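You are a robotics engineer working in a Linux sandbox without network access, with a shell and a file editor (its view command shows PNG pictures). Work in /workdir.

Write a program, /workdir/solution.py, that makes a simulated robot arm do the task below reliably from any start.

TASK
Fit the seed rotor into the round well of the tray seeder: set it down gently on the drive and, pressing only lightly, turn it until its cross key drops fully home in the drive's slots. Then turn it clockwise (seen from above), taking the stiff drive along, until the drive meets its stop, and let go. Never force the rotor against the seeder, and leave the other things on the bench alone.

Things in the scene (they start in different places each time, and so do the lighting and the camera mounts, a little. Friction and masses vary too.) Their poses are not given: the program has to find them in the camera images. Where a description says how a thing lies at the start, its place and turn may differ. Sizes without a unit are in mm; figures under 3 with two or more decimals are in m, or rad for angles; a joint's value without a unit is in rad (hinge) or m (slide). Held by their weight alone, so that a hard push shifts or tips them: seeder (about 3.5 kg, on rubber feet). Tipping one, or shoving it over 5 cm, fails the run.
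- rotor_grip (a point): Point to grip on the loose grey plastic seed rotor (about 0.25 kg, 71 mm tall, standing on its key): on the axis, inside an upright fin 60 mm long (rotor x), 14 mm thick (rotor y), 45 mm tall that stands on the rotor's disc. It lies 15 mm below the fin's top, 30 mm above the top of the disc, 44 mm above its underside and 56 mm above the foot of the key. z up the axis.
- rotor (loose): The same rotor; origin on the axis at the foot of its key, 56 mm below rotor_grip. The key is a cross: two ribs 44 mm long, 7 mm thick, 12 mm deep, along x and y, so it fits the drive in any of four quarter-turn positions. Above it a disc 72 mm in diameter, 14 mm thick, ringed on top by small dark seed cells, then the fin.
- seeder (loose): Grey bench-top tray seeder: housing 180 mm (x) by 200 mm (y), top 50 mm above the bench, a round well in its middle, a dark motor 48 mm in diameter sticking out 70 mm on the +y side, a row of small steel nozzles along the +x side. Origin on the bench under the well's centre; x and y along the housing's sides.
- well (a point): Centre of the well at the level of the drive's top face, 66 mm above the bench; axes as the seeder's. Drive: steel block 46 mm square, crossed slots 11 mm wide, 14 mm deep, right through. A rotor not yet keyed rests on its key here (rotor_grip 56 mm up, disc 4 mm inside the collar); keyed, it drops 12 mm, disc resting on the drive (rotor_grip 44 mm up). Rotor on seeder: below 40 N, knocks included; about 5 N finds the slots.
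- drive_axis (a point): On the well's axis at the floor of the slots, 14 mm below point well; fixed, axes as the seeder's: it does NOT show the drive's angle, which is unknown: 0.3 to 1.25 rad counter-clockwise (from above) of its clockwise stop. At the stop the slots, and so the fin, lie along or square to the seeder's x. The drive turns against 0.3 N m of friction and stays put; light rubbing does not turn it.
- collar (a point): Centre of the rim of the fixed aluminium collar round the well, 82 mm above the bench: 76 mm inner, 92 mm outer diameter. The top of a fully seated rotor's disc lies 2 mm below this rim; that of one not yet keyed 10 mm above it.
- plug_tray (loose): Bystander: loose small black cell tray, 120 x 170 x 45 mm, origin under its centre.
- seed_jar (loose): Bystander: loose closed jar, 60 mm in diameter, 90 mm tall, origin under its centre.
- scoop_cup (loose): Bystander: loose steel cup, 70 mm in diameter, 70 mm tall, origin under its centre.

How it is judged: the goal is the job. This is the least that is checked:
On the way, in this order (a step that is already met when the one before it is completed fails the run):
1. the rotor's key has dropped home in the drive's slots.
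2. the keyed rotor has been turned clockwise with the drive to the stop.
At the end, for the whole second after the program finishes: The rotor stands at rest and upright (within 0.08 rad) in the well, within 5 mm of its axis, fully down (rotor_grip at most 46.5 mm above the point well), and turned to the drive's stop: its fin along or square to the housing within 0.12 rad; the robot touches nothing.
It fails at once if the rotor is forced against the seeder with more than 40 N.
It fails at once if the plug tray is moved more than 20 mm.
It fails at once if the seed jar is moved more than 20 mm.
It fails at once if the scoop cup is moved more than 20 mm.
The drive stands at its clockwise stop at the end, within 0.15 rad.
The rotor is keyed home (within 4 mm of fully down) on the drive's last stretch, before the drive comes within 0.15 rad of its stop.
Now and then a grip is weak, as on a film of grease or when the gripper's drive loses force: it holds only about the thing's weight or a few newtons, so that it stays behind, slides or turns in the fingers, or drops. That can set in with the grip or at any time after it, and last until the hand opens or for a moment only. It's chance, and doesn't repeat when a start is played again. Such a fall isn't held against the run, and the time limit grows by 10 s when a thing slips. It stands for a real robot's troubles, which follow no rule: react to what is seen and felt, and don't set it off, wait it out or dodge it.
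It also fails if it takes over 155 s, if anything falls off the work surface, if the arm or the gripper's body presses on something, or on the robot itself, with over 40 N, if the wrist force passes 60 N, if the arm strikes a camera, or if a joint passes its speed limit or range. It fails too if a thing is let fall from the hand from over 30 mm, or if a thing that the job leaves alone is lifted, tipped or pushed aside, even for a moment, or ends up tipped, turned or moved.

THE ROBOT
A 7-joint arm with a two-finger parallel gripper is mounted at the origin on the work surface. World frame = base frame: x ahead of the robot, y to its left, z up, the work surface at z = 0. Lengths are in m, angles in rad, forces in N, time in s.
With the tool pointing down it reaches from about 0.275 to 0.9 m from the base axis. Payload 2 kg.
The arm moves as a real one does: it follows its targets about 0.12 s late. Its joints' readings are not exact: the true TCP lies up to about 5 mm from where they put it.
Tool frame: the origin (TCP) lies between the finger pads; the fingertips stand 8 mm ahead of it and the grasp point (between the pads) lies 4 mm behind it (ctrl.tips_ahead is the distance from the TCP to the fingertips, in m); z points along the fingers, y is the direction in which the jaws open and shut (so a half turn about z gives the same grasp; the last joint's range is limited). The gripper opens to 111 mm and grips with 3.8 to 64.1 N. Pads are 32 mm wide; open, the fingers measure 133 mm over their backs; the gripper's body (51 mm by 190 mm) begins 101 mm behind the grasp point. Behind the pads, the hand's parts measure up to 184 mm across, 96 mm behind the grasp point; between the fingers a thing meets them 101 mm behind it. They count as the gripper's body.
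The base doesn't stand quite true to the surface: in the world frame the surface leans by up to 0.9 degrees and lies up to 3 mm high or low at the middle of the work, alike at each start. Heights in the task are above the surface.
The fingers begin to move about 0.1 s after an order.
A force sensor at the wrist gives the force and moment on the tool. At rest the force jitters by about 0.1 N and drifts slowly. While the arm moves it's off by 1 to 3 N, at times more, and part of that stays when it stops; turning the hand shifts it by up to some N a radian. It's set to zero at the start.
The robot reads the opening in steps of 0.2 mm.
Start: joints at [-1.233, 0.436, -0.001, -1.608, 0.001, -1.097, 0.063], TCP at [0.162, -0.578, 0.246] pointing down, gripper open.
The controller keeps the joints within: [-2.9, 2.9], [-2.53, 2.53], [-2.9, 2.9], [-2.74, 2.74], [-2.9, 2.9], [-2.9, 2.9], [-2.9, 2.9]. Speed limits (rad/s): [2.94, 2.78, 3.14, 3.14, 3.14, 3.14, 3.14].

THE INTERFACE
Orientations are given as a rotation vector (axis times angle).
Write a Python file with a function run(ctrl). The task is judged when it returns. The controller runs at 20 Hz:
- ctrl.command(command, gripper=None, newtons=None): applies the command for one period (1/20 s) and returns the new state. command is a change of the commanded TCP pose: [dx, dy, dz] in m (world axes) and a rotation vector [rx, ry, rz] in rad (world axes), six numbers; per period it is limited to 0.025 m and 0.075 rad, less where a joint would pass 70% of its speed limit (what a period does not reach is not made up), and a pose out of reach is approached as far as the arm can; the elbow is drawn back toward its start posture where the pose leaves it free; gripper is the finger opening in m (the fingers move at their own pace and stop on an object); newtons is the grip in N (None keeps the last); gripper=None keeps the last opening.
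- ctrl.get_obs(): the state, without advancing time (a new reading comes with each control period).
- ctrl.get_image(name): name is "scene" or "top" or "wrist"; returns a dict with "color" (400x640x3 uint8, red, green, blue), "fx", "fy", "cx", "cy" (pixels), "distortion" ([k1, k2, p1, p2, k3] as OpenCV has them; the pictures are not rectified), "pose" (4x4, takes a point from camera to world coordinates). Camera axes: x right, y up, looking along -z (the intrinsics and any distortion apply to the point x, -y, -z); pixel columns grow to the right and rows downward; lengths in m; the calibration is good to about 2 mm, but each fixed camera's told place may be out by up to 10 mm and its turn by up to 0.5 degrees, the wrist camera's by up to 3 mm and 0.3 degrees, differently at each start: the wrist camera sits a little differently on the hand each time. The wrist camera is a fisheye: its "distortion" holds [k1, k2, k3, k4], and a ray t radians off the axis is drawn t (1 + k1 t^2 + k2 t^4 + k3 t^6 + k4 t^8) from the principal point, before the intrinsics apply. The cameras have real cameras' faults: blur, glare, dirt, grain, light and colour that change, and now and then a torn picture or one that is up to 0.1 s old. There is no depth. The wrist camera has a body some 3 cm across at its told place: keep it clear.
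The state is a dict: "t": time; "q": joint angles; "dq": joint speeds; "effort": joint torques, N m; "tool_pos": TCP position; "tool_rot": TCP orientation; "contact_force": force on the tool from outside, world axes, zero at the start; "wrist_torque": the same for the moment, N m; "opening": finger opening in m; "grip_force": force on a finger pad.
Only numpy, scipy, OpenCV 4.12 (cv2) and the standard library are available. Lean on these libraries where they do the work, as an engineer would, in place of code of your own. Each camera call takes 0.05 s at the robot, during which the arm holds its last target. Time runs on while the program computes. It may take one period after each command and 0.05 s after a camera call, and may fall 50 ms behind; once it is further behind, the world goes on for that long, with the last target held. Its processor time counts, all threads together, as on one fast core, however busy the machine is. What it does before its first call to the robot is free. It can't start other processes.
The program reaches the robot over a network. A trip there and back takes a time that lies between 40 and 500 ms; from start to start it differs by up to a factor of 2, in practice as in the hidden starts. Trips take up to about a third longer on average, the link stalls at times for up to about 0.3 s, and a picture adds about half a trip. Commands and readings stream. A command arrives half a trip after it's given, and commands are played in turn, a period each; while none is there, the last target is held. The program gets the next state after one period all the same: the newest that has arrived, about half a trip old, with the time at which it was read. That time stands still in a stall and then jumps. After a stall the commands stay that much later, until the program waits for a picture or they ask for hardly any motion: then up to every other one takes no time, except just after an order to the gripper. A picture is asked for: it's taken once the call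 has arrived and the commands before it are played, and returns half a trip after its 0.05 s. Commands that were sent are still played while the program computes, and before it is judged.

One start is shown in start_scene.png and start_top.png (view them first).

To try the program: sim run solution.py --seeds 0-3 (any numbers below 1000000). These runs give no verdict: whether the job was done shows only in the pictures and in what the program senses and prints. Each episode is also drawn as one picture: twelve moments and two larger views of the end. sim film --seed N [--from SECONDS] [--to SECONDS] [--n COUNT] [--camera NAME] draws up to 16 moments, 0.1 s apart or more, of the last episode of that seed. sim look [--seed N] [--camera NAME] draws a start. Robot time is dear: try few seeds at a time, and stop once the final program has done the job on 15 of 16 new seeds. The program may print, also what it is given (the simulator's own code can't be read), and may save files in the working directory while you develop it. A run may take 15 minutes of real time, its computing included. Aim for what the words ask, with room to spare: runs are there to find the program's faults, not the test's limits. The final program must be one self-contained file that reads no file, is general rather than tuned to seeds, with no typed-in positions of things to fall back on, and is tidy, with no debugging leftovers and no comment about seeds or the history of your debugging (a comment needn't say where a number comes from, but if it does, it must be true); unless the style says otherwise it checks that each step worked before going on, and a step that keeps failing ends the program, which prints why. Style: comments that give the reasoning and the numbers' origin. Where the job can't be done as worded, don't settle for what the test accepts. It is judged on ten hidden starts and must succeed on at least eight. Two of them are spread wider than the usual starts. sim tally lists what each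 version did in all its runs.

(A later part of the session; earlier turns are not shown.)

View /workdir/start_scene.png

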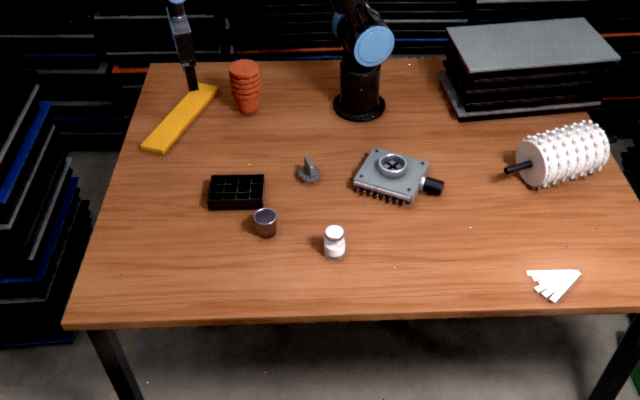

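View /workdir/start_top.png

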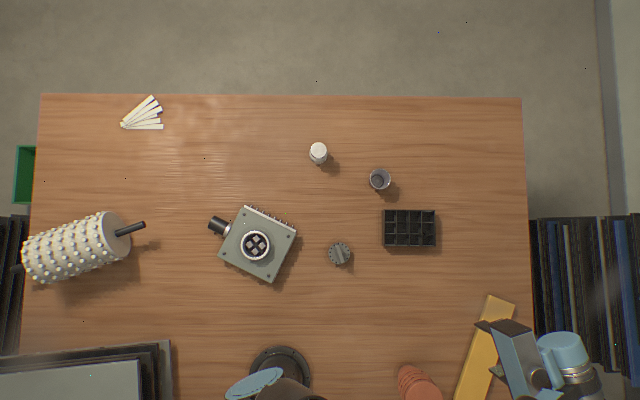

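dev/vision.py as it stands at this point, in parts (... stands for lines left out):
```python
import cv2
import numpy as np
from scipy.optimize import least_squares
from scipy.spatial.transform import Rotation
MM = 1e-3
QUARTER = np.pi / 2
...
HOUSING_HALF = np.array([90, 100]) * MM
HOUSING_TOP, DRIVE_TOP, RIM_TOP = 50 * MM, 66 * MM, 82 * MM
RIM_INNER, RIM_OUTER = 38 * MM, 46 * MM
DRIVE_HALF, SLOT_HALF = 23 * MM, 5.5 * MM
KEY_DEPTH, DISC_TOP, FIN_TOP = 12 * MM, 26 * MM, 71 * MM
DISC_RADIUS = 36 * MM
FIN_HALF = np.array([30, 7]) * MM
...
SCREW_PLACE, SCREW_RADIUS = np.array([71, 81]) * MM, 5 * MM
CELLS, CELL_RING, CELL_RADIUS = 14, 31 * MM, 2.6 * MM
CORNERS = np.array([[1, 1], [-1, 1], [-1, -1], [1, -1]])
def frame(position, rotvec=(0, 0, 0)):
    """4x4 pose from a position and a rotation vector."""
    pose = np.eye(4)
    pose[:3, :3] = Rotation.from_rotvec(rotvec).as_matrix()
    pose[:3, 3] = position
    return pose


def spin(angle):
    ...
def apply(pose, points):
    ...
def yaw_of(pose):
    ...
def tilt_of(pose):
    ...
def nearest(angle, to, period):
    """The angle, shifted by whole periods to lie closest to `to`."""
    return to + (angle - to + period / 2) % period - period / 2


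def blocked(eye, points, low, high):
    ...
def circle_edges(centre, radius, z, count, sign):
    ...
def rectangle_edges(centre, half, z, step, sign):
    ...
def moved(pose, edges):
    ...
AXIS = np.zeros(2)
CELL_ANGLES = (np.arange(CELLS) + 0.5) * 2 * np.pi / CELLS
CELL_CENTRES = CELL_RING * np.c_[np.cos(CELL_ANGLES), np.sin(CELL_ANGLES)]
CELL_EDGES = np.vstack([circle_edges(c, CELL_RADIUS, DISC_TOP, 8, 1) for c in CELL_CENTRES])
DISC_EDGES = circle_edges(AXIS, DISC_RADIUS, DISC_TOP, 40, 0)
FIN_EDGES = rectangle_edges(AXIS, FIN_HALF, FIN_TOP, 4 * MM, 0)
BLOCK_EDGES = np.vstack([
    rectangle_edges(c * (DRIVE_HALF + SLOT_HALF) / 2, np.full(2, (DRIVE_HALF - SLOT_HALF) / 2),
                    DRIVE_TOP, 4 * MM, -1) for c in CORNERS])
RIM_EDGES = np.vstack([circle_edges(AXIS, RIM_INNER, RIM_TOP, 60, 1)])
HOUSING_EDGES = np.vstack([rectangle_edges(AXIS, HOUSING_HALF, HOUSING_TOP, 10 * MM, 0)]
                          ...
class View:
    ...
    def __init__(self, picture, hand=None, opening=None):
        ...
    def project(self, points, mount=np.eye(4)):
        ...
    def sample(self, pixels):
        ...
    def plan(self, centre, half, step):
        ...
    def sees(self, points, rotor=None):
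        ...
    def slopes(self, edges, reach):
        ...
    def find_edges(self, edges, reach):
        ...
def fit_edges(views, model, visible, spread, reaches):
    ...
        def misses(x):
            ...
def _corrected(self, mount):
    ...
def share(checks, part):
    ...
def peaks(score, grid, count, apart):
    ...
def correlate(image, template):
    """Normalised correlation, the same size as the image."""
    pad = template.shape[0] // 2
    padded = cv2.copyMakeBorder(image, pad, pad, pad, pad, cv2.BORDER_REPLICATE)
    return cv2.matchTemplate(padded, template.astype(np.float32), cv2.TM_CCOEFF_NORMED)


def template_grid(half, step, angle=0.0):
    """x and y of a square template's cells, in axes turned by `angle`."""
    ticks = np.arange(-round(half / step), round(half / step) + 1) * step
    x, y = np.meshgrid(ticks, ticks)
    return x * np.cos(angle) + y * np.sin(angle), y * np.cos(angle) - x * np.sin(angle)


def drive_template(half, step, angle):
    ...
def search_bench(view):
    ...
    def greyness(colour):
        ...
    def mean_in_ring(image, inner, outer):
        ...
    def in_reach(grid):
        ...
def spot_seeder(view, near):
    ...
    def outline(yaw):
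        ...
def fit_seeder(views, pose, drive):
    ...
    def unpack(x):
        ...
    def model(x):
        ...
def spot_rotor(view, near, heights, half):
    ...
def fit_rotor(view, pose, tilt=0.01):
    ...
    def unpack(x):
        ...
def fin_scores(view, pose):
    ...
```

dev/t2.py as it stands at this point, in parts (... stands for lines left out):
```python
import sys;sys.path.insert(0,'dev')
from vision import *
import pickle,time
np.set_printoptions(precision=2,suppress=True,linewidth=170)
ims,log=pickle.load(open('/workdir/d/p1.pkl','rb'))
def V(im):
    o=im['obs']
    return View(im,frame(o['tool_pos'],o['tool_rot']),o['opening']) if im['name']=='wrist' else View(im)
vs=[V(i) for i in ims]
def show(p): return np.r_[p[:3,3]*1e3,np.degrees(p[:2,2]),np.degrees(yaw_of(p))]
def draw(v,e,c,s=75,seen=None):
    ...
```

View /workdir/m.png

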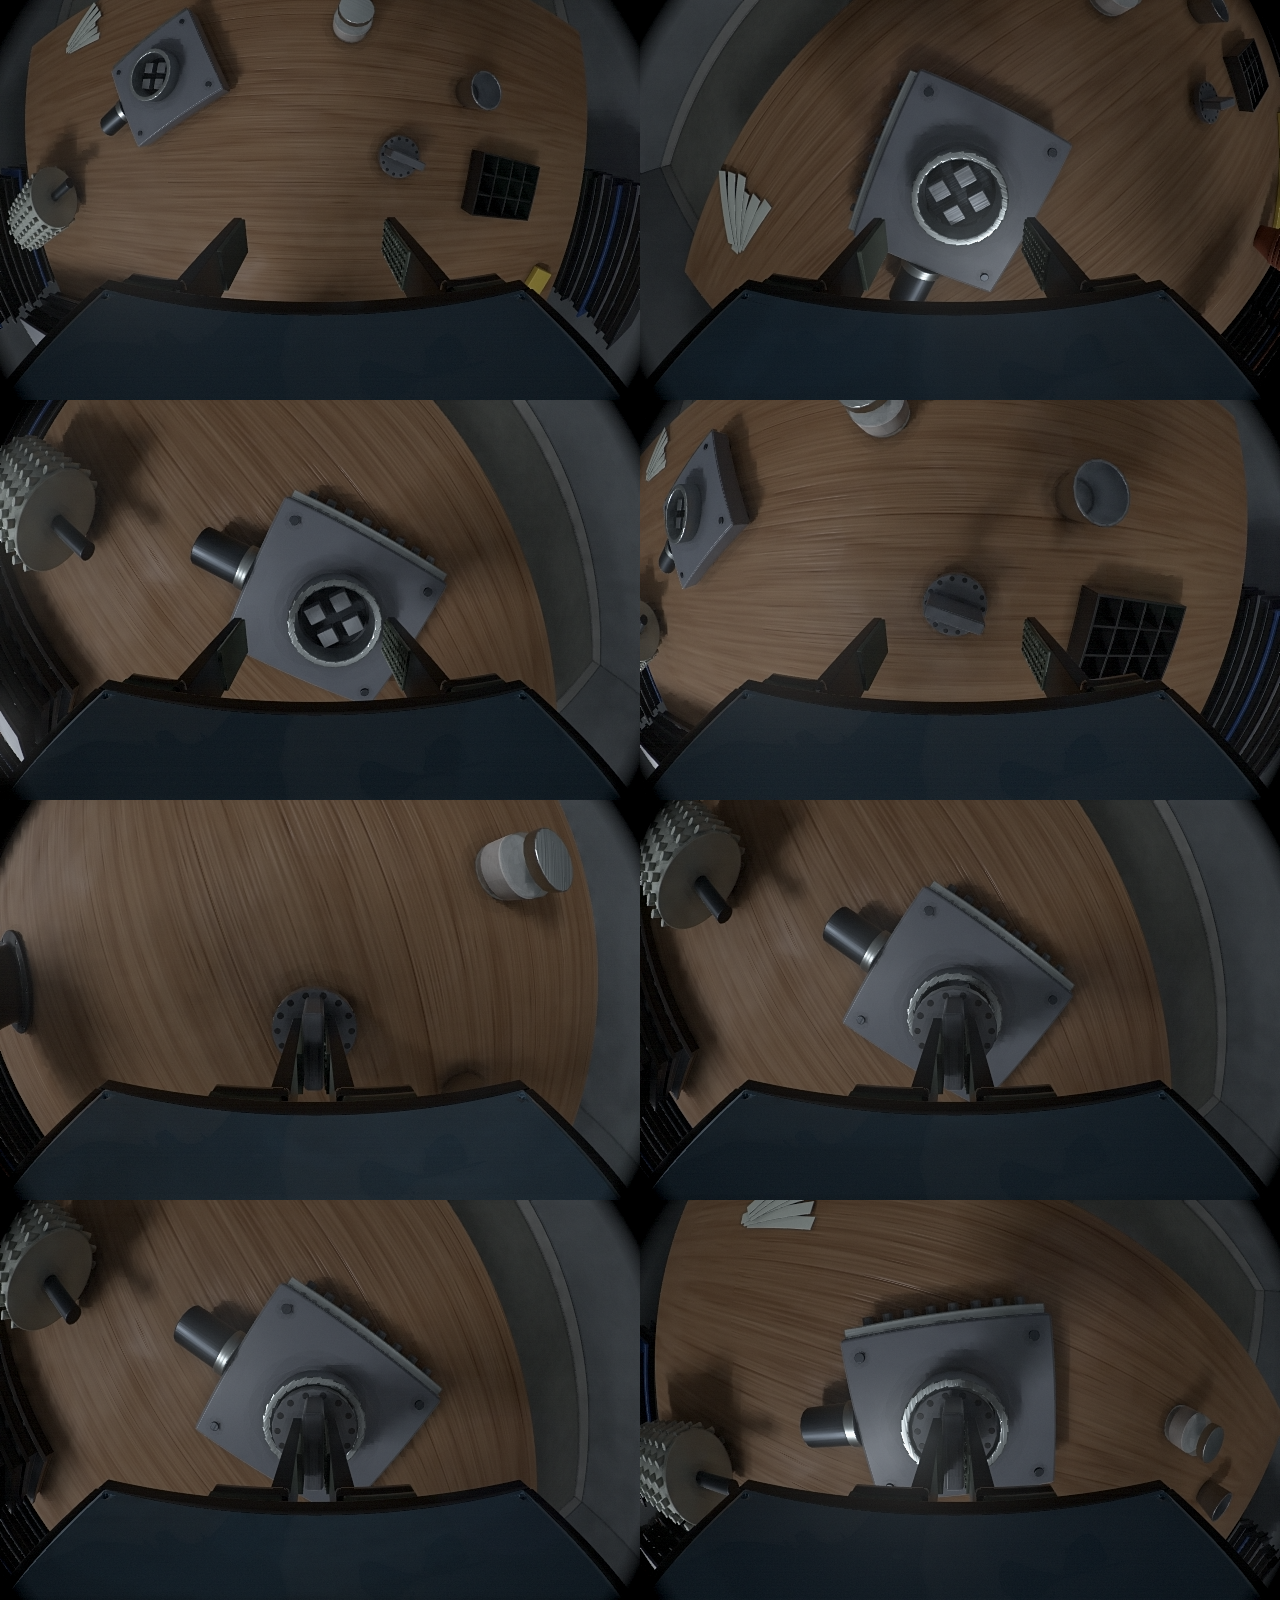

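```bash
cd /workdir/dev; cat > t4.py <<'E'
from t2 import *
ims,log=pickle.load(open('/workdir/d/p2.pkl','rb'));vs=[V(i) for i in ims]
S=search_bench(vs[0])[0];print(S);S=S[0][0]
out=[]
for idx in [(2,),(3,),(2,3)]:
    p,d,m=spot_seeder(vs[idx[0]],S)
    p2,d2,M,q=fit_seeder([vs[i] for i in idx],p,d);print(idx,m,show(p),show(p2),round(d2%QUARTER,3),M[:3,3]*1e3,np.degrees(Rotation.from_matrix(M[:3,:3]).as_rotvec()),np.array(q))
e=moved(p2,np.vstack([moved(spin(d2),BLOCK_EDGES),RIM_EDGES,HOUSING_EDGES]))
for s in (130,55):
  for i in (2,3): v=vs[i].corrected(M);v.colour=v.colour*1.8;out.append(draw(v,e,apply(p2,np.array([0,0,.066])),s,v.sees(e[:,:3])))
cv2.imwrite('../m.png',np.vstack([np.hstack(out[:2]),np.hstack(out[2:])]))
E
python3 t4.py
```

View /workdir/m.png

```text
[(array([0.66, 0.19, 0.07]), np.float32(0.74299824)), (array([ 0.49, -0.47,  0.07]), np.float32(0.27084398)), (array([0.63, 0.32, 0.07]), np.float32(0.16281164))]
(2,) 0.92816967 [672.   177.5    0.     0.     0.    24.35] [672.89 176.42   5.79   0.02   0.01  25.03] 0.963 [-0.01 -0.11  0.64] [ 0.01 -0.01 -0.  ] [0.55 0.9  0.78]
(3,) 0.9299334 [670.   175.5    0.     0.     0.    24.35] [670.4  176.94   4.29  -0.07   0.02  25.29] 0.945 [ 0.03 -0.07  0.47] [-0.01 -0.03 -0.01] [0.98 0.95 0.62]
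(2, 3) 0.92816967 [672.   177.5    0.     0.     0.    24.35] [671.57 175.84   3.37   0.12   0.    25.11] 0.953 [1.84 0.59 0.54] [ 0.22 -0.08 -0.03] [0.61 0.63 0.37]
```

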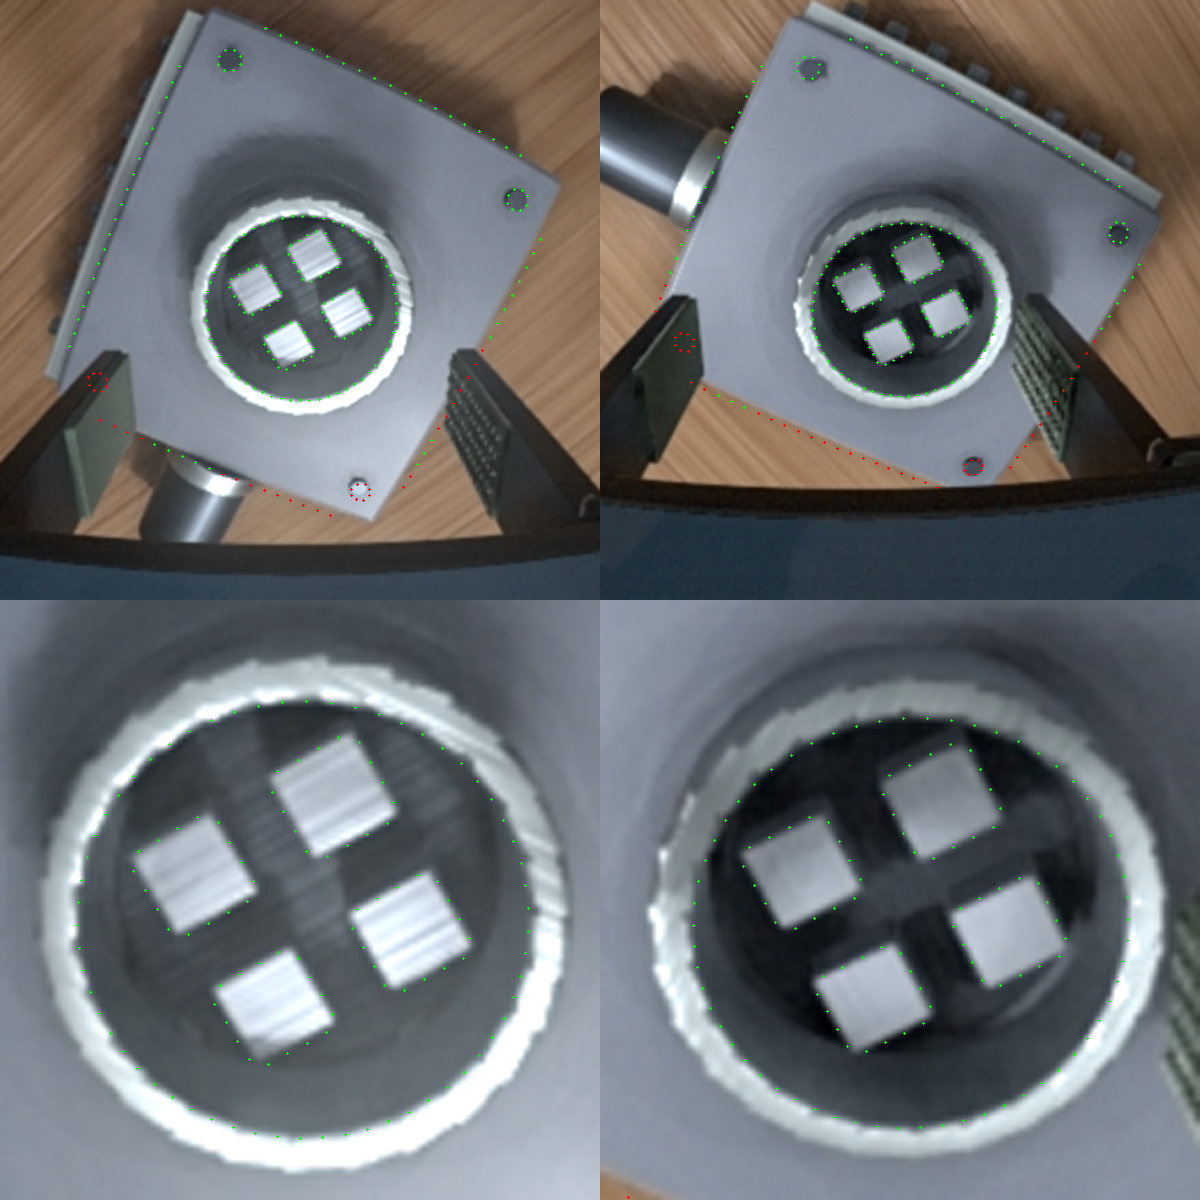

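```bash
cd /workdir; cat > solution.py <<'E'
"""Fits the seed rotor into the tray seeder and turns it to the drive's stop.

The disc has 2 mm of room in the collar and the key 2 mm in the slots, less than the errors of the fixed
cameras and of the arm. So the overhead camera only says where to look. Everything else is measured with the
wrist camera, by fitting the parts' known shapes to its pictures, and the well and the rotor in the hand are
both measured from close by, so that the arm's errors cancel.

Readings can be most of a second older than the command they answer. Wherever contact is expected, the target
is therefore kept on a short lead ahead of the last reading: that bounds the force, however slow the link is.

Any grip may slip. Each step is checked by eye, and after a setback the rotor is put down, let go, found
again, and the job is taken up from wherever the rotor then is.
"""
import copy
from collections import deque

import cv2
import numpy as np
from scipy.optimize import least_squares
from scipy.spatial.transform import Rotation

MM = 1e-3
QUARTER = np.pi / 2
PERIOD = 0.05
UP = np.array([0.0, 0.0, 1.0])

# Sizes from the task description. The seeder's heights are above the bench, the rotor's above its key's foot.
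HOUSING_HALF = np.array([90, 100]) * MM
HOUSING_TOP, DRIVE_TOP, RIM_TOP = 50 * MM, 66 * MM, 82 * MM
RIM_INNER, RIM_OUTER = 38 * MM, 46 * MM
DRIVE_HALF, SLOT_HALF = 23 * MM, 5.5 * MM
KEY_DEPTH, DISC_TOP, FIN_TOP = 12 * MM, 26 * MM, 71 * MM
DISC_RADIUS, FIN_HALF = 36 * MM, np.array([30, 7]) * MM
ROTOR_WEIGHT = 2.45  # N
# Details that the description leaves out, measured in wrist pictures.
SCREW_PLACE, SCREW_RADIUS = np.array([71, 81]) * MM, 5 * MM
CELLS, CELL_RING, CELL_RADIUS = 14, 31 * MM, 2.6 * MM

GRIP_HEIGHT = 44 * MM  # TCP above the key's foot: the tips stay 10 mm off the disc and hold 35 mm of the fin
GRIP_FORCE = 20.0      # N
OPEN = 50 * MM         # the fingers' backs then span 72 mm, no more than the disc, so they miss its neighbours
HOVER = 105 * MM       # TCP above the key's foot for a close look: the tips clear the fin by 26 mm
CARRY = 112 * MM       # key's foot above the bench: 22 mm over the jar, 30 mm over the collar
LOOKOUT = 270 * MM     # TCP height from which the wrist camera takes in most of the working area

PRESS = 5.0            # N on the drive while feeling for the slots, as the description suggests
TOUCH = 3.0            # N; the force reading wanders by about 1 N in slow moves
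# Measured: pressing down, the arm yields 1 mm to 10-16 N; at the stop, the grip yields 0.01 rad to 0.43 N m.
# The leads below thus allow about 10 N at an expected contact, 20 N at a surprise, and 0.26 N m at the stop.
LEAD_NEAR, LEAD_FAR, LEAD_TURN = 0.7 * MM, 1.3 * MM, 0.006
# A 7 mm rib, 22 mm from the axis, turns 0.092 rad in an 11 mm slot before it takes the drive along; the
# grip's give makes that about 0.11 rad at the hand.
PLAY = 0.11


class Setback(Exception):
    """A step did not work, but the job can be taken up again."""


class Failure(Exception):
    """The job cannot go on."""


# ------------------------------------------------------------------------------------------------ geometry

def frame(position, rotvec=(0, 0, 0)):
    """4x4 pose from a position and a rotation vector."""
    pose = np.eye(4)
    pose[:3, :3] = Rotation.from_rotvec(rotvec).as_matrix()
    pose[:3, 3] = position
    return pose


def spin(angle):
    return frame((0, 0, 0), (0, 0, angle))


def nudged(pose, height, change):
    """The pose after a small shift and turn (six numbers) about the point `height` up its axis."""
    return pose @ frame(height * UP + change[:3], change[3:6]) @ frame(-height * UP)


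def apply(pose, points):
    return points @ pose[:3, :3].T + pose[:3, 3]


def yaw_of(pose):
    return np.arctan2(pose[1, 0], pose[0, 0])


def tilt_of(pose):
    return np.arccos(min(1.0, pose[2, 2]))


def bearing(point):
    """Direction from the base. With the hand at this yaw, the last joint is near the middle of its range."""
    return np.arctan2(point[1], point[0])


def nearest(angle, to, period):
    """The angle, shifted by whole periods to lie closest to `to`."""
    return to + (angle - to + period / 2) % period - period / 2


def blocked(eye, points, low, high):
    """Whether an axis-aligned box cuts the line of sight to each point."""
    rays = points - eye + 1e-12
    a, b = (np.asarray(low) - eye) / rays, (np.asarray(high) - eye) / rays
    enter, leave = np.minimum(a, b).max(1), np.maximum(a, b).min(1)
    return (enter < leave) & (enter < 0.995) & (leave > 0)


# --------------------------------------------------------------------------------------------- edge models
# One row per sample of a level edge: its point (3), the outward direction across it (3), and the sign of the
# step in brightness that way (0 where the light or the background decides it).

def circle_edges(centre, radius, z, count, sign):
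    angle = np.arange(count) * 2 * np.pi / count
    out = np.c_[np.cos(angle), np.sin(angle)]
    return np.c_[centre + radius * out, np.full(count, z), out, np.zeros(count), np.full(count, sign)]


def rectangle_edges(centre, half, z, spacing, sign):
    rows = []
    for out, side in (((1, 0), (0, 1)), ((-1, 0), (0, 1)), ((0, 1), (1, 0)), ((0, -1), (1, 0))):
        # The corners are left out, as blur rounds them.
        for along in np.linspace(-0.7, 0.7, int(2 * (half @ side) / spacing)):
            rows.append([*(centre + half * (out + along * np.array(side))), z, *out, 0, sign])
    return np.array(rows)


def moved(pose, edges):
    return np.c_[apply(pose, edges[:, :3]), edges[:, 3:6] @ pose[:3, :3].T, edges[:, 6]]


def grown(edges, margin):
    return np.c_[edges[:, :3] + margin * edges[:, 3:6], edges[:, 3:]]


AXIS = np.zeros(2)
CORNERS = np.array([[1, 1], [-1, 1], [-1, -1], [1, -1]])
CELL_PITCH = 2 * np.pi / CELLS
CELL_CENTRES = apply(spin(CELL_PITCH / 2), circle_edges(AXIS, CELL_RING, 0, CELLS, 0)[:, :3])[:, :2]
CELL_EDGES = np.vstack([circle_edges(centre, CELL_RADIUS, DISC_TOP, 8, 1) for centre in CELL_CENTRES])
FIN_EDGES = rectangle_edges(AXIS, FIN_HALF, FIN_TOP, 4 * MM, 0)
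BLOCK_EDGES = np.vstack([rectangle_edges(corner * (DRIVE_HALF + SLOT_HALF) / 2,
                                         np.full(2, (DRIVE_HALF - SLOT_HALF) / 2), DRIVE_TOP, 4 * MM, -1)
                         for corner in CORNERS])
RIM_EDGES = circle_edges(AXIS, RIM_INNER, RIM_TOP, 60, 1)
OUTLINE_EDGES = rectangle_edges(AXIS, HOUSING_HALF, HOUSING_TOP, 10 * MM, 0)
SCREW_EDGES = np.vstack([circle_edges(corner * SCREW_PLACE, SCREW_RADIUS, HOUSING_TOP, 12, 1)
                         for corner in CORNERS])


# -------------------------------------------------------------------------------------------------- vision

class View:
    """One picture with its camera model. A wrist picture comes with the hand's pose and opening."""

    def __init__(self, picture, hand=None, opening=None):
        self.hand, self.opening = hand, opening
        self.matrix = np.array([[picture["fx"], 0, picture["cx"]], [0, picture["fy"], picture["cy"]], [0, 0, 1]])
        self.distortion = np.asarray(picture["distortion"], float)
        self.pose = picture["pose"] @ np.diag([1.0, -1, -1, 1])  # to OpenCV's camera axes
        self.colour = cv2.GaussianBlur(picture["color"].astype(np.float32), (0, 0), 0.6)

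    def corrected(self, mount):
        """The same picture, with the camera moved by `mount` from its told place."""
        view = copy.copy(self)
        view.pose = self.pose @ mount
        return view

    def project(self, points):
        local = (points - self.pose[:3, 3]) @ self.pose[:3, :3]
        local[:, 2] = np.maximum(local[:, 2], MM)
        if self.hand is None:
            return cv2.projectPoints(local, np.zeros(3), np.zeros(3), self.matrix, self.distortion)[0][:, 0]
        return cv2.fisheye.distortPoints(local[None, :, :2] / local[None, :, 2:], self.matrix, self.distortion)[0]

    def sample(self, pixels):
        return cv2.remap(self.colour, pixels.astype(np.float32), None, cv2.INTER_CUBIC,
                         borderMode=cv2.BORDER_REPLICATE).clip(0, 255)

    def plan(self, centre, half, step):
        """The picture redrawn on the level plane through `centre`, and the world point of each cell."""
        x, y = (np.arange(-round(h / step), round(h / step) + 1) * step for h in np.broadcast_to(half, 2))
        grid = centre + np.stack(np.meshgrid(x, y, [0.0]), -1)[:, :, 0]
        return self.sample(self.project(grid.reshape(-1, 3)).reshape(len(y), len(x), 2)), grid

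    def sees(self, points, rotor=None):
        """Which points lie in this wrist picture, hidden by neither the gripper nor the rotor's fin."""
        pixels = self.project(points)
        seen = np.all((pixels > 4) & (pixels < np.array(self.colour.shape[1::-1]) - 4), axis=1)
        # Two fingers and the body: the stated sizes, padded for the camera's mounting error.
        inner, outer = self.opening / 2 - 2 * MM, self.opening / 2 + 14 * MM
        boxes = [(self.hand, (-0.019, inner, -0.11), (0.019, outer, 0.010)),
                 (self.hand, (-0.019, -outer, -0.11), (0.019, -inner, 0.010)),
                 (self.hand, (-0.029, -0.1, -0.2), (0.029, 0.1, -0.1))]
        if rotor is not None:
            boxes.append((rotor, (*-FIN_HALF, DISC_TOP), (*FIN_HALF, FIN_TOP - MM)))
        for pose, low, high in boxes:
            back = np.linalg.inv(pose)
            seen &= ~blocked(apply(back, self.pose[:3, 3]), apply(back, points), low, high)
        return seen

    def slopes(self, edges, reach):
        """Edge strength along a line across each model edge, `reach` pixels to either side.

        Returns the lines' middles, their directions, the offsets along them, and the strengths."""
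        points, out, sign = edges[:, :3], 0.5 * MM * edges[:, 3:6], edges[:, 6:]
        pixels = self.project(points)
        along = self.project(points + np.cross(UP, out)) - pixels
        across = np.c_[along[:, 1], -along[:, 0]] / (np.linalg.norm(along, axis=1, keepdims=True) + 1e-9)
        across *= np.sign(np.sum(across * (self.project(points + out) - pixels), axis=1, keepdims=True))
        offsets = np.arange(-reach - 0.5, reach + 0.6, 0.5)
        profile = self.sample(pixels[:, None] + offsets[None, :, None] * across[:, None])
        slope = profile[:, 2:] - profile[:, :-2]
        strength = np.where(sign == 0, np.sqrt(np.mean(slope ** 2, axis=2)), sign * slope.mean(2))
        return pixels, across, offsets[1:-1], strength

    def support(self, edges, reach, rotor=None):
        """How well the picture bears out some edges. The root keeps a few strong edges from deciding."""
        strength = np.sqrt(self.slopes(edges, reach)[3].max(1).clip(0))[self.sees(edges[:, :3], rotor)]
        return strength.mean() if strength.size else 0.0

    def find_edges(self, edges, reach):
        """The picture's edges near the model's: sub-pixel places, directions across, and which were found."""
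        pixels, across, offsets, strength = self.slopes(edges, reach)
        best = np.clip(strength.argmax(1), 1, len(offsets) - 2)
        before, peak, after = (strength[np.arange(len(edges)), best + k] for k in (-1, 0, 1))
        found = (peak >= before) & (peak >= after) & (peak > 2.5)  # grey levels per pixel
        shift = offsets[best] + 0.25 * (after - before) / np.maximum(2 * peak - before - after, 1e-6)
        return pixels + np.where(found, shift, 0)[:, None] * across, across, found


def fit_edges(views, model, spread, reaches, telling):
    """Fits a model to the edges in some wrist pictures, with a search that narrows through `reaches`.

    model(x) gives world edges, a camera mount correction and the rotor's pose if its fin may hide edges.
    The parameters x start at zero and are expected within `spread`. Returns x and the agreement: the share
    of the first `telling` edges, of those in sight, that lie within a pixel of the fit in the worst view."""
    def misses(x):
        edges, mount, _ = model(x)
        return np.array([np.sum((view.corrected(mount).project(edges[:, :3]) - target) * direction, axis=1)
                         for view, target, direction in zip(views, targets, across)])

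    x = np.zeros(len(spread))
    for reach in reaches:
        edges, mount, rotor = model(x)
        targets, across, found = zip(*(view.corrected(mount).find_edges(edges, reach) for view in views))
        seen = np.array([view.corrected(mount).sees(edges[:, :3], rotor) for view in views])
        # Cauchy weights mute stray edges; the others are trusted to half a pixel.
        weights = (seen & found) / np.hypot(1, 3 * misses(x) / reach) / 0.5
        x = least_squares(lambda x: np.r_[(weights * misses(x)).ravel(), x / spread], x,
                          x_scale=spread, method="lm", ftol=1e-3).x
    agree = seen & found & (np.abs(misses(x)) < 1)
    return x, np.min(agree[:, :telling].sum(1) / np.maximum(seen[:, :telling].sum(1), 0.4 * telling))


def correlate(image, template):
    """Normalised correlation, the same size as the image."""
    padded = cv2.copyMakeBorder(image, *[len(template) // 2] * 4, cv2.BORDER_REPLICATE)
    return cv2.matchTemplate(padded, template.astype(np.float32), cv2.TM_CCOEFF_NORMED)


def template_grid(half, step, angle=0.0):
    """x and y of a square template's cells, in axes turned by `angle`."""
    ticks = np.arange(-round(half / step), round(half / step) + 1) * step
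    x, y = np.meshgrid(ticks, ticks)
    return x * np.cos(angle) + y * np.sin(angle), y * np.cos(angle) - x * np.sin(angle)


def well_template(half, step, angle):
    """The well from above: four bright blocks on a dark floor, within a bright collar."""
    x, y = np.abs(template_grid(half, step, angle))
    blocks = (np.minimum(x, y) > SLOT_HALF) & (np.maximum(x, y) < DRIVE_HALF)
    return cv2.GaussianBlur((blocks | (np.hypot(x, y) > RIM_INNER)).astype(np.float32), (0, 0), 0.8)


def cells_template(step, angle):
    x, y = template_grid(DISC_RADIUS, step, angle)
    gap = np.hypot(x[..., None] - CELL_CENTRES[:, 0], y[..., None] - CELL_CENTRES[:, 1]).min(2)
    return np.exp(-(gap / CELL_RADIUS) ** 2)


CELL_TEMPLATES = {angle: cells_template(MM, angle) for angle in np.arange(8) * CELL_PITCH / 8}


def search_well(view):
    """The place within the arm's reach that looks most like the well in its grey housing."""
    step = 2.5 * MM
    colour, grid = view.plan(np.array([0.55, 0, DRIVE_TOP]), (0.4, 0.7), step)
    match = np.max([correlate(colour.mean(2), well_template(RIM_OUTER, step, angle))
                    for angle in np.arange(6) * QUARTER / 6], axis=0)
    # Blue against red tells grey from wood, in light and in shade; wood fills most of the area.
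    tint = np.log((colour[..., 2] + 8) / (colour[..., 0] + 8))
    wood, grey = np.percentile(tint, (45, 97))
    radius = np.hypot(*template_grid(HOUSING_HALF[0], step))
    housing = (radius > RIM_OUTER) & (radius < HOUSING_HALF[0])
    greyness = cv2.filter2D(np.clip((tint - wood) / (grey - wood), 0, 1), -1, housing / housing.sum())
    distance = np.hypot(grid[..., 0], grid[..., 1])
    score = match * greyness * ((distance > 0.275) & (distance < 0.9))
    return grid[np.unravel_index(score.argmax(), score.shape)]


def spot_seeder(view, near):
    """Rough seeder pose and drive angle from one wrist picture, or None if it shows no well."""
    colour, grid = view.plan(np.r_[near[:2], DRIVE_TOP], 0.07, MM)
    angles = np.arange(30) * QUARTER / 30
    match = np.array([correlate(colour.mean(2), well_template(27 * MM, MM, angle)) for angle in angles])
    if match.max() < 0.6:
        return None
    turn, row, column = np.unravel_index(match.argmax(), match.shape)
    place = frame(np.r_[grid[row, column, :2], 0])
    housing = np.vstack([OUTLINE_EDGES, SCREW_EDGES])
    # The housing's ends are not told apart: only its turn modulo a quarter matters.
    yaw = max(np.arange(0, np.pi, 0.025), key=lambda yaw: view.support(moved(place @ spin(yaw), housing), 2.5))
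    return place @ spin(yaw), angles[turn] - yaw


def fit_seeder(views, pose, drive):
    """Seeder pose, drive angle, camera mount correction and agreement, from pictures at several hand turns.

    A mounting error turns with the hand while the seeder stays, which tells the two apart."""
    def model(x):
        # Exposure and bevels change the apparent sizes a little (x[13:17]); that must not pass for distance.
        edges = np.vstack([moved(spin(drive + x[6]), grown(BLOCK_EDGES, x[13])), grown(RIM_EDGES, x[14]),
                           grown(SCREW_EDGES, x[15]), grown(OUTLINE_EDGES, x[16])])
        return moved(nudged(pose, DRIVE_TOP, x), edges), frame(x[7:10], x[10:13]), None

    spread = np.array([0.01, 0.01, 0.006, 0.01, 0.01, 0.05, 0.05] + [0.002] * 6 + [0.4 * MM] * 4)
    x, agreement = fit_edges(views, model, spread, (6, 4, 3, 2, 1.5, 1.5), len(BLOCK_EDGES) + len(RIM_EDGES))
    return nudged(pose, DRIVE_TOP, x), drive + x[6], model(x)[1], agreement


def see_rotor(view, near, heights, half):
    """Pose of the rotor, roughly upright within `half` of `near` and at one of `heights`; None if not seen.

    The grey rotor hardly stands out from wood or from the seeder, but its ring of dark cells does."""
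    best, pose = -np.inf, None
    for height in heights:
        colour, grid = view.plan(np.r_[near[:2], height + DISC_TOP], half + DISC_RADIUS, MM)
        spots = cv2.morphologyEx(np.log(colour.mean(2) + 10), cv2.MORPH_BLACKHAT,
                                 cv2.getStructuringElement(cv2.MORPH_ELLIPSE, (9, 9)))
        spots = np.minimum(spots, 0.4) * view.sees(grid.reshape(-1, 3)).reshape(spots.shape)
        margin = round(DISC_RADIUS / MM)
        for angle, template in CELL_TEMPLATES.items():
            match = cv2.matchTemplate(spots + 0.0, template.astype(np.float32), cv2.TM_CCOEFF_NORMED)
            _, score, _, (column, row) = cv2.minMaxLoc(match)
            if score > best:
                best, pose = score, frame(np.r_[grid[row + margin, column + margin, :2], height], angle * UP)

    def fit(start):
        def model(x):
            rotor = nudged(start, DISC_TOP, x)
            return moved(rotor, grown(CELL_EDGES, x[6])), np.eye(4), rotor

        spread = np.array([0.005, 0.005, 0.008, 0.015, 0.015, 0.05, 0.4 * MM])
        x, agreement = fit_edges([view], model, spread, (2.5, 2, 1.5, 1.5), len(CELL_EDGES))
        return model(x)[2], agreement

    # The ring looks the same after every cell's pitch; the fin's edges, and the cells it hides, decide.
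    pose = max((pose @ spin(k * CELL_PITCH) for k in range(CELLS // 2)),
               key=lambda p: view.support(moved(p, FIN_EDGES), 1.5) * view.support(moved(p, CELL_EDGES), 1.5, p))
    pose, agreement = fit(pose)
    return pose if agreement > 0.8 else None


# --------------------------------------------------------------------------------------------------- motion

class Arm:
    """The arm with its tool pointing down. A place is (x, y, z, yaw) of the TCP."""

    def __init__(self, ctrl):
        self.ctrl = ctrl
        self.state = ctrl.get_obs()
        self.target = self.place()
        self.wrenches = deque([np.zeros(4)], maxlen=3)
        self.zero = np.zeros(4)
        self.mount = np.eye(4)

    def pose(self):
        return frame(self.state["tool_pos"], self.state["tool_rot"])

    def place(self):
        position = self.state["tool_pos"]
        return np.r_[position, nearest(yaw_of(self.pose()), bearing(position), 2 * np.pi)]

    def load(self):
        """Force on the tool and moment about the vertical, over the last readings, less the zero."""
        return np.mean(self.wrenches, axis=0) - self.zero

    def step(self, change=np.zeros(4), **gripper):
        self.state = self.ctrl.command(np.r_[change[:3], 0, 0, change[3]], **gripper)
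        self.target = self.target + change
        self.wrenches.append(np.r_[self.state["contact_force"], self.state["wrist_torque"][2]])

    def wait(self, seconds):
        for _ in range(round(seconds / PERIOD)):
            self.step()

    def move(self, goal, speed=0.35, watch=lambda: None):
        """Straight move with a cosine profile, at up to `speed`, 1.3 rad/s and about 1 m/s^2."""
        change = goal - self.target
        distance = np.linalg.norm(change[:3])
        seconds = max(QUARTER * distance / speed, QUARTER * abs(change[3]) / 1.3, np.sqrt(5 * distance), 0.2)
        for share in np.diff((1 - np.cos(np.linspace(0, np.pi, int(seconds / PERIOD) + 2))) / 2):
            self.step(share * change)
            watch()

    def move_to_height(self, z, **options):
        self.move(np.r_[self.target[:2], z, self.target[3]], **options)

    def look(self):
        """A wrist picture at rest. It is taken after all commands are played, so the state is fresh too."""
        self.wait(0.4)
        picture = self.ctrl.get_image("wrist")
        self.state = self.ctrl.get_obs()
        return View(picture, self.pose(), self.state["opening"]).corrected(self.mount)

    def tare(self):
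        """Call at rest, free of contact: cancels the sensor's drift and the arm's small tracking offset."""
        self.wait(0.2)
        self.zero = np.mean(self.wrenches, axis=0)
        self.target = self.place()

    def set_fingers(self, opening):
        """Opens or closes the hand and waits until the fingers have arrived or hold something."""
        self.step(gripper=opening, newtons=GRIP_FORCE)
        for _ in range(50):
            self.step()
            closing = opening < self.state["opening"] - 2 * MM
            if abs(self.state["opening"] - opening) < 2 * MM or (closing and self.state["grip_force"] > 1):
                break
        self.wait(0.2)

    def lower(self, expected):
        """Goes down until contact, expected at TCP height `expected`, or to 3 mm below. True on contact."""
        while self.load()[2] < TOUCH:
            z = self.place()[2]
            if z < expected - 3 * MM:
                return False
            lead = LEAD_FAR if z > expected + 2.5 * MM else LEAD_NEAR
            # At most 6 mm/s; the least, 0.1 mm/s, keeps joint friction from stalling the move.
            self.step(np.r_[0, 0, np.clip(z - lead - self.target[2], -6 * MM * PERIOD, -0.1 * MM * PERIOD), 0])
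        return True

    def turn(self, angle, axis, press):
        """One period of turning about the vertical through `axis`, yielding to forces and pressing lightly.

        The gain, 0.03 mm/s per N, keeps the loop stable at 20 N/mm with a second's delay."""
        error = self.load()[:3] - press * UP
        error[:2] -= np.clip(error[:2], -2, 2)  # sideways, up to 2 N may be the sensor's own error
        radius = self.target[:3] - axis
        self.step(np.r_[apply(spin(angle), radius) - radius + 0.03 * MM * PERIOD * error, angle])


# ------------------------------------------------------------------------------------------------- the job

class Job:
    def __init__(self, ctrl):
        self.ctrl, self.arm = ctrl, Arm(ctrl)
        self.seeder = None    # pose, origin on the bench
        self.well = None      # centre of the drive's top face
        self.drive = None     # slots' angle, counter-clockwise of the stop
        self.rotor = None     # pose when last seen
        self.hold = None      # rotor's foot in the hand's frame when gripped
        self.picked_at = None
        self.stop_felt = False

    def say(self, text):
        print(f"{self.arm.state['t']:6.1f} s  {text}")

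    # What the last look at the rotor says about the job.

    def height(self):
        """Key's foot above the drive's top face."""
        return self.rotor[2, 3] - self.well[2]

    def in_well(self):
        return np.linalg.norm(self.rotor[:2, 3] - self.well[:2]) < 5 * MM and self.height() < 3 * MM

    def keyed(self):
        # Heights by eye are good to about 2 mm; the rotor either rests on its key or is 12 mm lower.
        return self.in_well() and self.height() < -KEY_DEPTH + 4 * MM

    def fin_angle(self):
        """Counter-clockwise of square. Keyed, it lies between -PLAY and 1.25 + PLAY; 0.62 is the middle."""
        return nearest(yaw_of(self.rotor) - yaw_of(self.seeder), 0.62, QUARTER)

    def done(self):
        return self.stop_felt and self.keyed() and abs(self.fin_angle()) < 0.06 and tilt_of(self.rotor) < 0.06

    # Finding things.

    def overview(self, spot):
        self.arm.move(np.r_[spot[:2], LOOKOUT, bearing(spot)])
        return self.arm.look()

    def survey(self, near):
        """Measures the seeder and the camera's mount from three pictures. False if that does not work."""
        self.arm.move(np.r_[near[:2], 0.22, bearing(near)])
        views = [self.arm.look()]
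        rough = spot_seeder(views[0], near)
        if rough is None:
            return False
        for turn in (0.8, -0.8):
            self.arm.move(np.r_[rough[0][:2, 3], 0.13, bearing(near) + turn])
            views.append(self.arm.look())
        self.seeder, drive, mount, agreement = fit_seeder(views, *rough)
        self.well = apply(self.seeder, DRIVE_TOP * UP)
        self.drive = nearest(drive, 0.775, QUARTER)  # the middle of its stated range
        self.say(f"well at {np.round(self.well, 4)}, drive {self.drive:.2f} rad from its stop, "
                 f"fit {agreement:.2f}")
        if agreement < 0.6 or not 0.2 < self.drive < 1.35:
            return False
        self.arm.mount = self.arm.mount @ mount
        return True

    def find_things(self):
        top = View(self.ctrl.get_image("top"))
        first = self.overview(LOOKOUTS[0])
        if not any(self.survey(search_well(view)) for view in (top, first, top)):
            raise Failure("the seeder was not found")
        self.find_rotor(first.corrected(self.arm.mount))

    def inspect(self, guess):
        """Hovers over a guessed rotor pose, fingers astride the fin, and measures it. False if not there."""
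        arm = self.arm
        for _ in range(3):
            foot = guess[:3, 3]
            yaw = nearest(yaw_of(guess), bearing(foot), np.pi)
            if self.in_reach_of(foot):
                yaw = nearest(yaw, arm.target[3], np.pi) if abs(arm.target[3] - bearing(foot)) < 1.7 else yaw
            else:
                arm.move_to_height(max(arm.target[2], CARRY + 20 * MM))
                arm.move(np.r_[foot[:2], max(foot[2] + HOVER, CARRY + 20 * MM), yaw])
            arm.move(np.r_[foot[:2], foot[2] + HOVER, yaw])
            seen = see_rotor(arm.look(), foot, foot[2] + np.array([-12, -6, 0, 6, 12]) * MM, 25 * MM)
            if seen is not None:
                # Two looks must agree about the fin, as a wrong choice would be a whole cell's pitch off.
                agreed = abs(nearest(yaw_of(seen) - yaw, 0, np.pi)) < CELL_PITCH / 2
                self.rotor = guess = seen
                if agreed:
                    return True
        return False

    def in_reach_of(self, foot):
        return np.linalg.norm(self.arm.target[:2] - foot[:2]) < 20 * MM

    def find_rotor(self, first=None):
        """Searches the bench and the seeder's top from one lookout after another."""
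        bench = self.seeder[2, 3]

        def views():
            if first is not None:
                yield first
            self.arm.move_to_height(LOOKOUT)
            yield self.arm.look()
            yield from map(self.overview, LOOKOUTS)

        for view in views():
            for heights in ([bench], [bench + (HOUSING_TOP + DRIVE_TOP) / 2]):
                guess = see_rotor(view, view.pose[:3, 3], heights, np.array([0.3, 0.4]))
                if guess is not None and self.inspect(guess):
                    self.say(f"rotor at {np.round(self.rotor[:3, 3], 4)}")
                    return
        raise Failure("no upright rotor was found")

    def check_hand(self):
        """Raises a setback if the fingers are empty, or are being prised open by the fin."""
        opening = self.arm.state["opening"]
        if abs(opening - 2 * FIN_HALF[1]) > 3 * MM:
            raise Setback(f"the fingers stand at {opening / MM:.1f} mm instead of on the fin")

    def look_in_hand(self):
        """Measures the rotor between the fingers; returns how far it has slid since it was gripped."""
        for _ in range(2):
            view = self.arm.look()
            self.check_hand()
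            foot = apply(view.hand, self.hold)
            for slides, half in (([0], 4 * MM), (np.arange(-36, 13, 4) * MM, 10 * MM)):
                seen = see_rotor(view, foot, foot[2] + np.array(slides), half)
                if seen is not None:
                    # The pads keep the fin square to the hand, which settles which cell is which.
                    turn = nearest(yaw_of(seen), yaw_of(view.hand), CELL_PITCH) - yaw_of(seen)
                    self.rotor = seen @ spin(turn)
                    return np.linalg.norm(self.rotor[:3, 3] - foot)
        raise Setback("the rotor is not to be seen in the hand")

    def hand_height(self, foot):
        """TCP height that brings the rotor, as last seen in the hand, to the height `foot`."""
        return self.arm.place()[2] + foot - self.rotor[2, 3]

    # The steps.

    def grasp(self):
        arm = self.arm
        yaw = nearest(yaw_of(self.rotor), arm.target[3], np.pi)
        grip = apply(self.rotor, GRIP_HEIGHT * UP)
        arm.tare()
        arm.step(gripper=OPEN)
        arm.move(np.r_[grip[:2], arm.target[2], yaw])
        arm.set_fingers(OPEN)
        arm.move(np.r_[grip, yaw], speed=0.12)
        arm.wait(0.3)
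        arm.set_fingers(0.0)
        arm.zero[2] -= ROTOR_WEIGHT  # from here on, the load is what the rotor's support exerts
        self.hold = apply(np.linalg.inv(arm.pose()), self.rotor[:3, 3])
        if not self.in_well():
            self.picked_at = np.r_[self.rotor[:3, 3], yaw]
        self.check_hand()

    def lift(self):
        """A short lift first: a rotor that stays behind or slides has not far to fall."""
        self.arm.move_to_height(self.arm.target[2] + 12 * MM)
        slid = self.look_in_hand()
        if slid > 4 * MM or tilt_of(self.rotor) > 0.06:
            raise Setback(f"the rotor slid {slid / MM:.0f} mm on lifting, tilt {tilt_of(self.rotor):.2f} rad")

    def carry(self):
        arm = self.arm
        # The slots are put where the whole turn is centred on the last joint's range. The key arrives
        # 0.25 rad clockwise of them, well beyond its play, so it lands on the drive's top face.
        slots = nearest(yaw_of(self.seeder) + self.drive, bearing(self.well) + self.drive / 2, QUARTER)
        height = self.seeder[2, 3] + CARRY + GRIP_HEIGHT
        arm.move_to_height(max(height, arm.target[2]), watch=self.check_hand)
        arm.move(np.r_[self.well[:2], height, slots - 0.25], watch=self.check_hand)

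    def set_down(self):
        """Centres the rotor over the well and lowers it on to the drive."""
        arm = self.arm
        self.look_in_hand()
        if tilt_of(self.rotor) > 0.06:
            raise Setback("the rotor has turned in the fingers")
        arm.tare()
        contact = self.hand_height(self.well[2])
        disc = apply(self.rotor, KEY_DEPTH * UP)
        arm.move(arm.target + np.r_[self.well[:2] - disc[:2], 0, 0])
        # Quickly until the disc is 4 mm above the rim, which it enters 4 mm before the key lands.
        arm.move_to_height(contact + 8 * MM, speed=0.06, watch=self.check_hand)
        arm.lower(contact)
        slid = self.look_in_hand()
        self.say(f"set down {self.height() / MM:.1f} mm above the drive with {arm.load()[2]:.1f} N")
        if not self.in_well() or slid > 4 * MM:
            raise Setback(f"the rotor is not held on the drive; it slid {slid / MM:.0f} mm")

    def find_slots(self):
        """Turns the rotor under light pressure until the key drops home.

        The search goes counter-clockwise, so a half-entered key cannot drag the drive to its stop."""
        arm = self.arm
        home = self.hand_height(self.well[2] - KEY_DEPTH)
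        start = arm.target[3]
        # First to where the slots were seen, then on in steps smaller than the key's play.
        ahead = nearest(yaw_of(self.seeder) + self.drive - yaw_of(self.rotor), QUARTER / 2 - PLAY, QUARTER)
        for goal in start + np.arange(ahead, ahead + QUARTER, 0.08):
            while arm.target[3] < goal - 1e-6 and abs(arm.load()[3]) < 0.2:
                arm.turn(min(goal - arm.target[3], 0.15 * PERIOD), self.well, PRESS)
                self.check_hand()
            arm.wait(0.8)
            arm.lower(home)
            if arm.place()[2] < home + 4 * MM:
                break
        slid = self.look_in_hand()
        self.say(f"key {-self.height() / MM:.1f} mm down after {arm.target[3] - start:.2f} rad, "
                 f"with {arm.load()[2]:.1f} N")
        if not self.keyed() or slid > 4 * MM:
            raise Setback(f"the key is not held home; the rotor slid {slid / MM:.0f} mm")

    def turn_to_stop(self):
        """Turns clockwise until the torque rises above the drive's friction, then centres the key."""
        arm = self.arm
        square = arm.place()[3] - self.fin_angle()
        expected = square - PLAY
        drag = []
        while True:
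            self.check_hand()
            yaw, torque = arm.place()[3], arm.load()[3]
            if torque > 0.15 and yaw > expected + 0.04:
                drag.append(torque)
            if torque > (max(np.median(drag), 0.3) + 0.1 if len(drag) > 10 else 0.5):
                break
            if yaw < expected - 0.08:
                raise Setback("no stop was felt")
            # Briskly until 0.03 rad short of the stop, then on the short lead.
            goal = min(expected + 0.03, yaw - LEAD_TURN)
            arm.turn(np.clip(goal - arm.target[3], -0.35 * PERIOD, -0.001 * PERIOD), self.well, ROTOR_WEIGHT)
        self.say(f"stop felt {square - yaw:.3f} rad past square, {torque:.2f} N m")
        if yaw > expected + 0.08:
            raise Setback("the drive stuck short of its stop")
        self.stop_felt = True
        # Turning back through the key's play leaves the drive where it is and the fin square to the housing.
        while arm.target[3] < square - 1e-6:
            arm.turn(min(square - arm.target[3], 0.2 * PERIOD), self.well, ROTOR_WEIGHT)
        arm.wait(0.4)

    def put_back(self):
        """After a setback: if the rotor is still held outside the well, stands it where it was picked up."""
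        arm = self.arm
        try:
            self.look_in_hand()
        except Setback:
            if arm.state["opening"] < FIN_HALF[1]:
                return
            self.rotor = frame(apply(arm.pose(), self.hold))
        if self.in_well() or self.picked_at is None:
            return
        contact = self.hand_height(self.picked_at[2])
        if not self.in_reach_of(self.picked_at):
            height = contact + CARRY
            arm.move_to_height(height)
            arm.move(np.r_[self.picked_at[:2], height, self.picked_at[3]])
        if arm.target[2] > contact + 2 * MM:
            arm.move_to_height(min(contact + 4 * MM, arm.target[2]), speed=0.12)
            arm.lower(contact)
        self.rotor = frame(self.picked_at[:3], self.picked_at[3] * UP)

    def let_go(self):
        """Opens the hand, backs off, and sees where the rotor is now."""
        arm = self.arm
        empty = arm.state["opening"] < FIN_HALF[1]
        arm.set_fingers(OPEN)
        arm.move_to_height(arm.target[2] + HOVER - GRIP_HEIGHT)
        foot = arm.target[:3] - HOVER * UP
        if empty or not self.inspect(frame(np.r_[foot[:2], self.rotor[2, 3]], arm.target[3] * UP)):
            self.find_rotor()

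    def work(self):
        self.find_things()
        for _ in range(6):
            try:
                self.grasp()
                if not self.in_well():
                    self.lift()
                    self.carry()
                    self.set_down()
                if not self.keyed():
                    self.find_slots()
                self.turn_to_stop()
            except Setback as setback:
                self.say(f"setback: {setback}")
                self.put_back()
            self.let_go()
            if self.done():
                self.say(f"done: key {-self.height() / MM:.1f} mm down, fin {self.fin_angle():+.3f} rad from "
                         f"square, tilt {tilt_of(self.rotor):.3f} rad")
                return
        raise Failure("the rotor was not seated at the stop after six grips")


LOOKOUTS = np.array([[0.43, -0.1], [0.6, -0.25], [0.55, 0.2]])


def run(ctrl):
    job = Job(ctrl)
    try:
        job.work()
    except Failure as failure:
        job.say(f"giving up: {failure}")
E
cat > dev/rec.py <<'E'

# ---- development recorder
import pickle, time as _time
_run = run
class _Rec:
    def __init__(s,c): s.c=c;s.log=[];s.ims=[];s.tips_ahead=c.tips_ahead;s.job=None
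    def get_obs(s): return s.c.get_obs()
    def command(s,c,**k):
        o=s.c.command(c,**k)
        import sys
        f=sys._getframe();names=[]
        while f: names.append(f.f_code.co_name);f=f.f_back
        s.log.append((s.job.arm.target+np.r_[c[:3],c[5]],o,names[2:names.index('work')][::-1],s.job.arm.zero.copy()));return o
    def get_image(s,n):
        im=s.c.get_image(n);s.ims.append(dict(im,obs=s.c.get_obs(),name=n,k=len(s.log)));return im
def run(ctrl):
    r=_Rec(ctrl);job=r.job=Job(r);name=f'd/r_{int(_time.time()*1000)%10**8}.pkl'
    try: job.work()
    except Failure as f: job.say(f'giving up: {f}')
    finally:
        print(name);pickle.dump((r.ims,r.log,dict(seeder=job.seeder,well=job.well,drive=job.drive,mount=job.arm.mount)),open(name,'wb'))
E
cat > dev/off.py <<'E'
import sys;sys.path.insert(0,'/workdir')
from solution import *
import pickle,time,glob
np.set_printoptions(precision=2,suppress=True,linewidth=190)
def V(im):
    o=im['obs']
    return View(im,frame(o['tool_pos'],o['tool_rot']),o['opening']) if im['name']=='wrist' else View(im)
def show(p): return None if p is None else np.r_[p[:3,3]*1e3,np.degrees(p[:2,2]),np.degrees(yaw_of(p))]
E
cat > dev/t5.py <<'E'
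from off import *
for f,idx,rot in(('p1',(2,6,8),range(10,17)),('p2',(2,3),range(4,14))):
    ims,log=pickle.load(open(f'/workdir/d/{f}.pkl','rb'));vs=[V(i) for i in ims]
    t=time.process_time();w=search_well(vs[0]);print(w,search_well(vs[1]),time.process_time()-t)
    t=time.process_time();s,d,M,a=fit_seeder([vs[i] for i in idx],*spot_seeder(vs[idx[0]],w));print(show(s@frame(UP*.066)),d%QUARTER,M[:3,3]*1e3,a,time.process_time()-t)
    t=time.process_time();v=vs[1].corrected(M);print(show(see_rotor(v,v.pose[:3,3],[0],np.array([.3,.4]))),time.process_time()-t)
    for i in rot:
        v=vs[i].corrected(M);t=time.process_time();c=v.hand[:3,3];z=c[2]-.044 if v.opening<.02 else (0 if i!=13 or f=='p1' else .056)
        print(i,show(see_rotor(v,c,z+np.array([-12,-6,0,6,12])*MM,.025)),show(see_rotor(v,c,[z],.004)),time.process_time()-t)
# top search on the drawn starts
top=pickle.load(open('/workdir/d/p1.pkl','rb'))[0][0]
for i in (1,2,3,5,6,7,8,9,10):
    v=View(dict(top,color=cv2.imread(f'/workdir/pics/look_{i}.png')[...,::-1]));print(i,v.project(search_well(v)[None]))
E
cd dev; python3 t5.py
```

```text
[0.62 0.13 0.07] [0.62 0.13 0.07] 0.781336687
[617.15 126.27  67.11  -1.08   0.3  151.48] 0.47956673473288225 [-1.7  -2.03 -0.43] 0.9838709677419355 0.2627253439999999
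[543.91 -91.33   1.67   0.    -0.04  18.58] 1.6043989670000003
10 [543.83 -89.6    2.24   0.14   0.28  18.63] [543.84 -89.6    2.25   0.13   0.27  18.62] 0.11383471099999998
11 [544.08 -89.43   2.57  -0.11   0.37  18.68] [544.11 -89.43   2.63  -0.14   0.36  18.67] 0.10929283100000031
12 [543.89 -89.41   2.32   0.07   0.37  18.7 ] [543.89 -89.41   2.32   0.05   0.37  18.69] 0.10724742600000026
13 [544.03 -89.15   2.78   0.07   0.22  18.62] [544.02 -89.16   2.76   0.07   0.23  18.62] 0.10612327499999985
14 [544.   -89.13   2.53   0.04   0.09  18.64] [544.03 -89.12   2.59   0.03   0.08  18.65] 0.10449333199999966
15 [543.95 -89.12   3.09  -0.13   0.21  18.56] [543.94 -89.13   3.07  -0.1    0.23  18.57] 0.10729102099999999
16 [543.97 -89.15   3.05  -0.21   0.26  18.59] [543.98 -89.15   3.05  -0.22   0.27  18.59] 0.10499887200000035
[0.66 0.19 0.07] [0.68 0.18 0.07] 0.6190187030000001
[671.78 175.36  66.84  -0.72   0.31  24.88] 0.9545606391899735 [ 1.41 -0.8  -0.12] 0.967741935483871 0.28566085799999996
[ 522.13 -243.95    3.07   -0.11    0.05   69.77] 1.495802212
4 [ 522.6  -243.12    2.45   -0.37    0.14   70.04] [ 522.6  -243.12    2.45   -0.37    0.14   70.04] 0.10339358600000015
5 [ 522.18 -242.17    2.56   -0.35    0.15   69.92] [ 522.18 -242.17    2.56   -0.35    0.15   69.92] 0.10367564200000068
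6 [ 522.05 -241.72    2.69    0.02   -0.06   69.93] [ 522.05 -241.71    2.71    0.03   -0.05   69.92] 0.10496396100000016
7 [ 521.91 -241.55  112.93   -0.13    0.01   69.96] [ 521.91 -241.55  112.93   -0.13    0.01   69.96] 0.10296470400000057
8 [672.41 176.54  88.87   0.04   0.02  59.55] [672.41 176.54  88.87   0.04   0.02  59.55] 0.10964040399999941
9 [672.64 176.91  89.32   0.04  -0.01  59.54] [672.64 176.91  89.32   0.04  -0.01  59.54] 0.10898486900000037
10 [672.79 176.82  69.    -0.04  -0.02  59.58] [672.79 176.82  69.    -0.04  -0.02  59.58] 0.10382942299999964
11 [672.42 177.09  57.06   0.    -0.06  79.61] [672.42 177.09  57.06   0.    -0.06  79.61] 0.10749063399999947
12 None [672.76 176.    57.34  -0.01   0.13 121.2 ] 0.10586559800000028
13 [673.33 175.92  56.54  -0.35   0.27  22.6 ] [673.33 175.92  56.54  -0.35   0.27  22.6 ] 0.10529558799999883
1 [[224.24 169.37]]
2 [[268.71 237.98]]
3 [[239.32 213.32]]
5 [[244.17 207.7 ]]
6 [[228.21 167.  ]]
7 [[249.51 229.27]]
8 [[214.51 182.72]]
9 [[210.8  207.21]]
10 [[232.84 219.78]]
```

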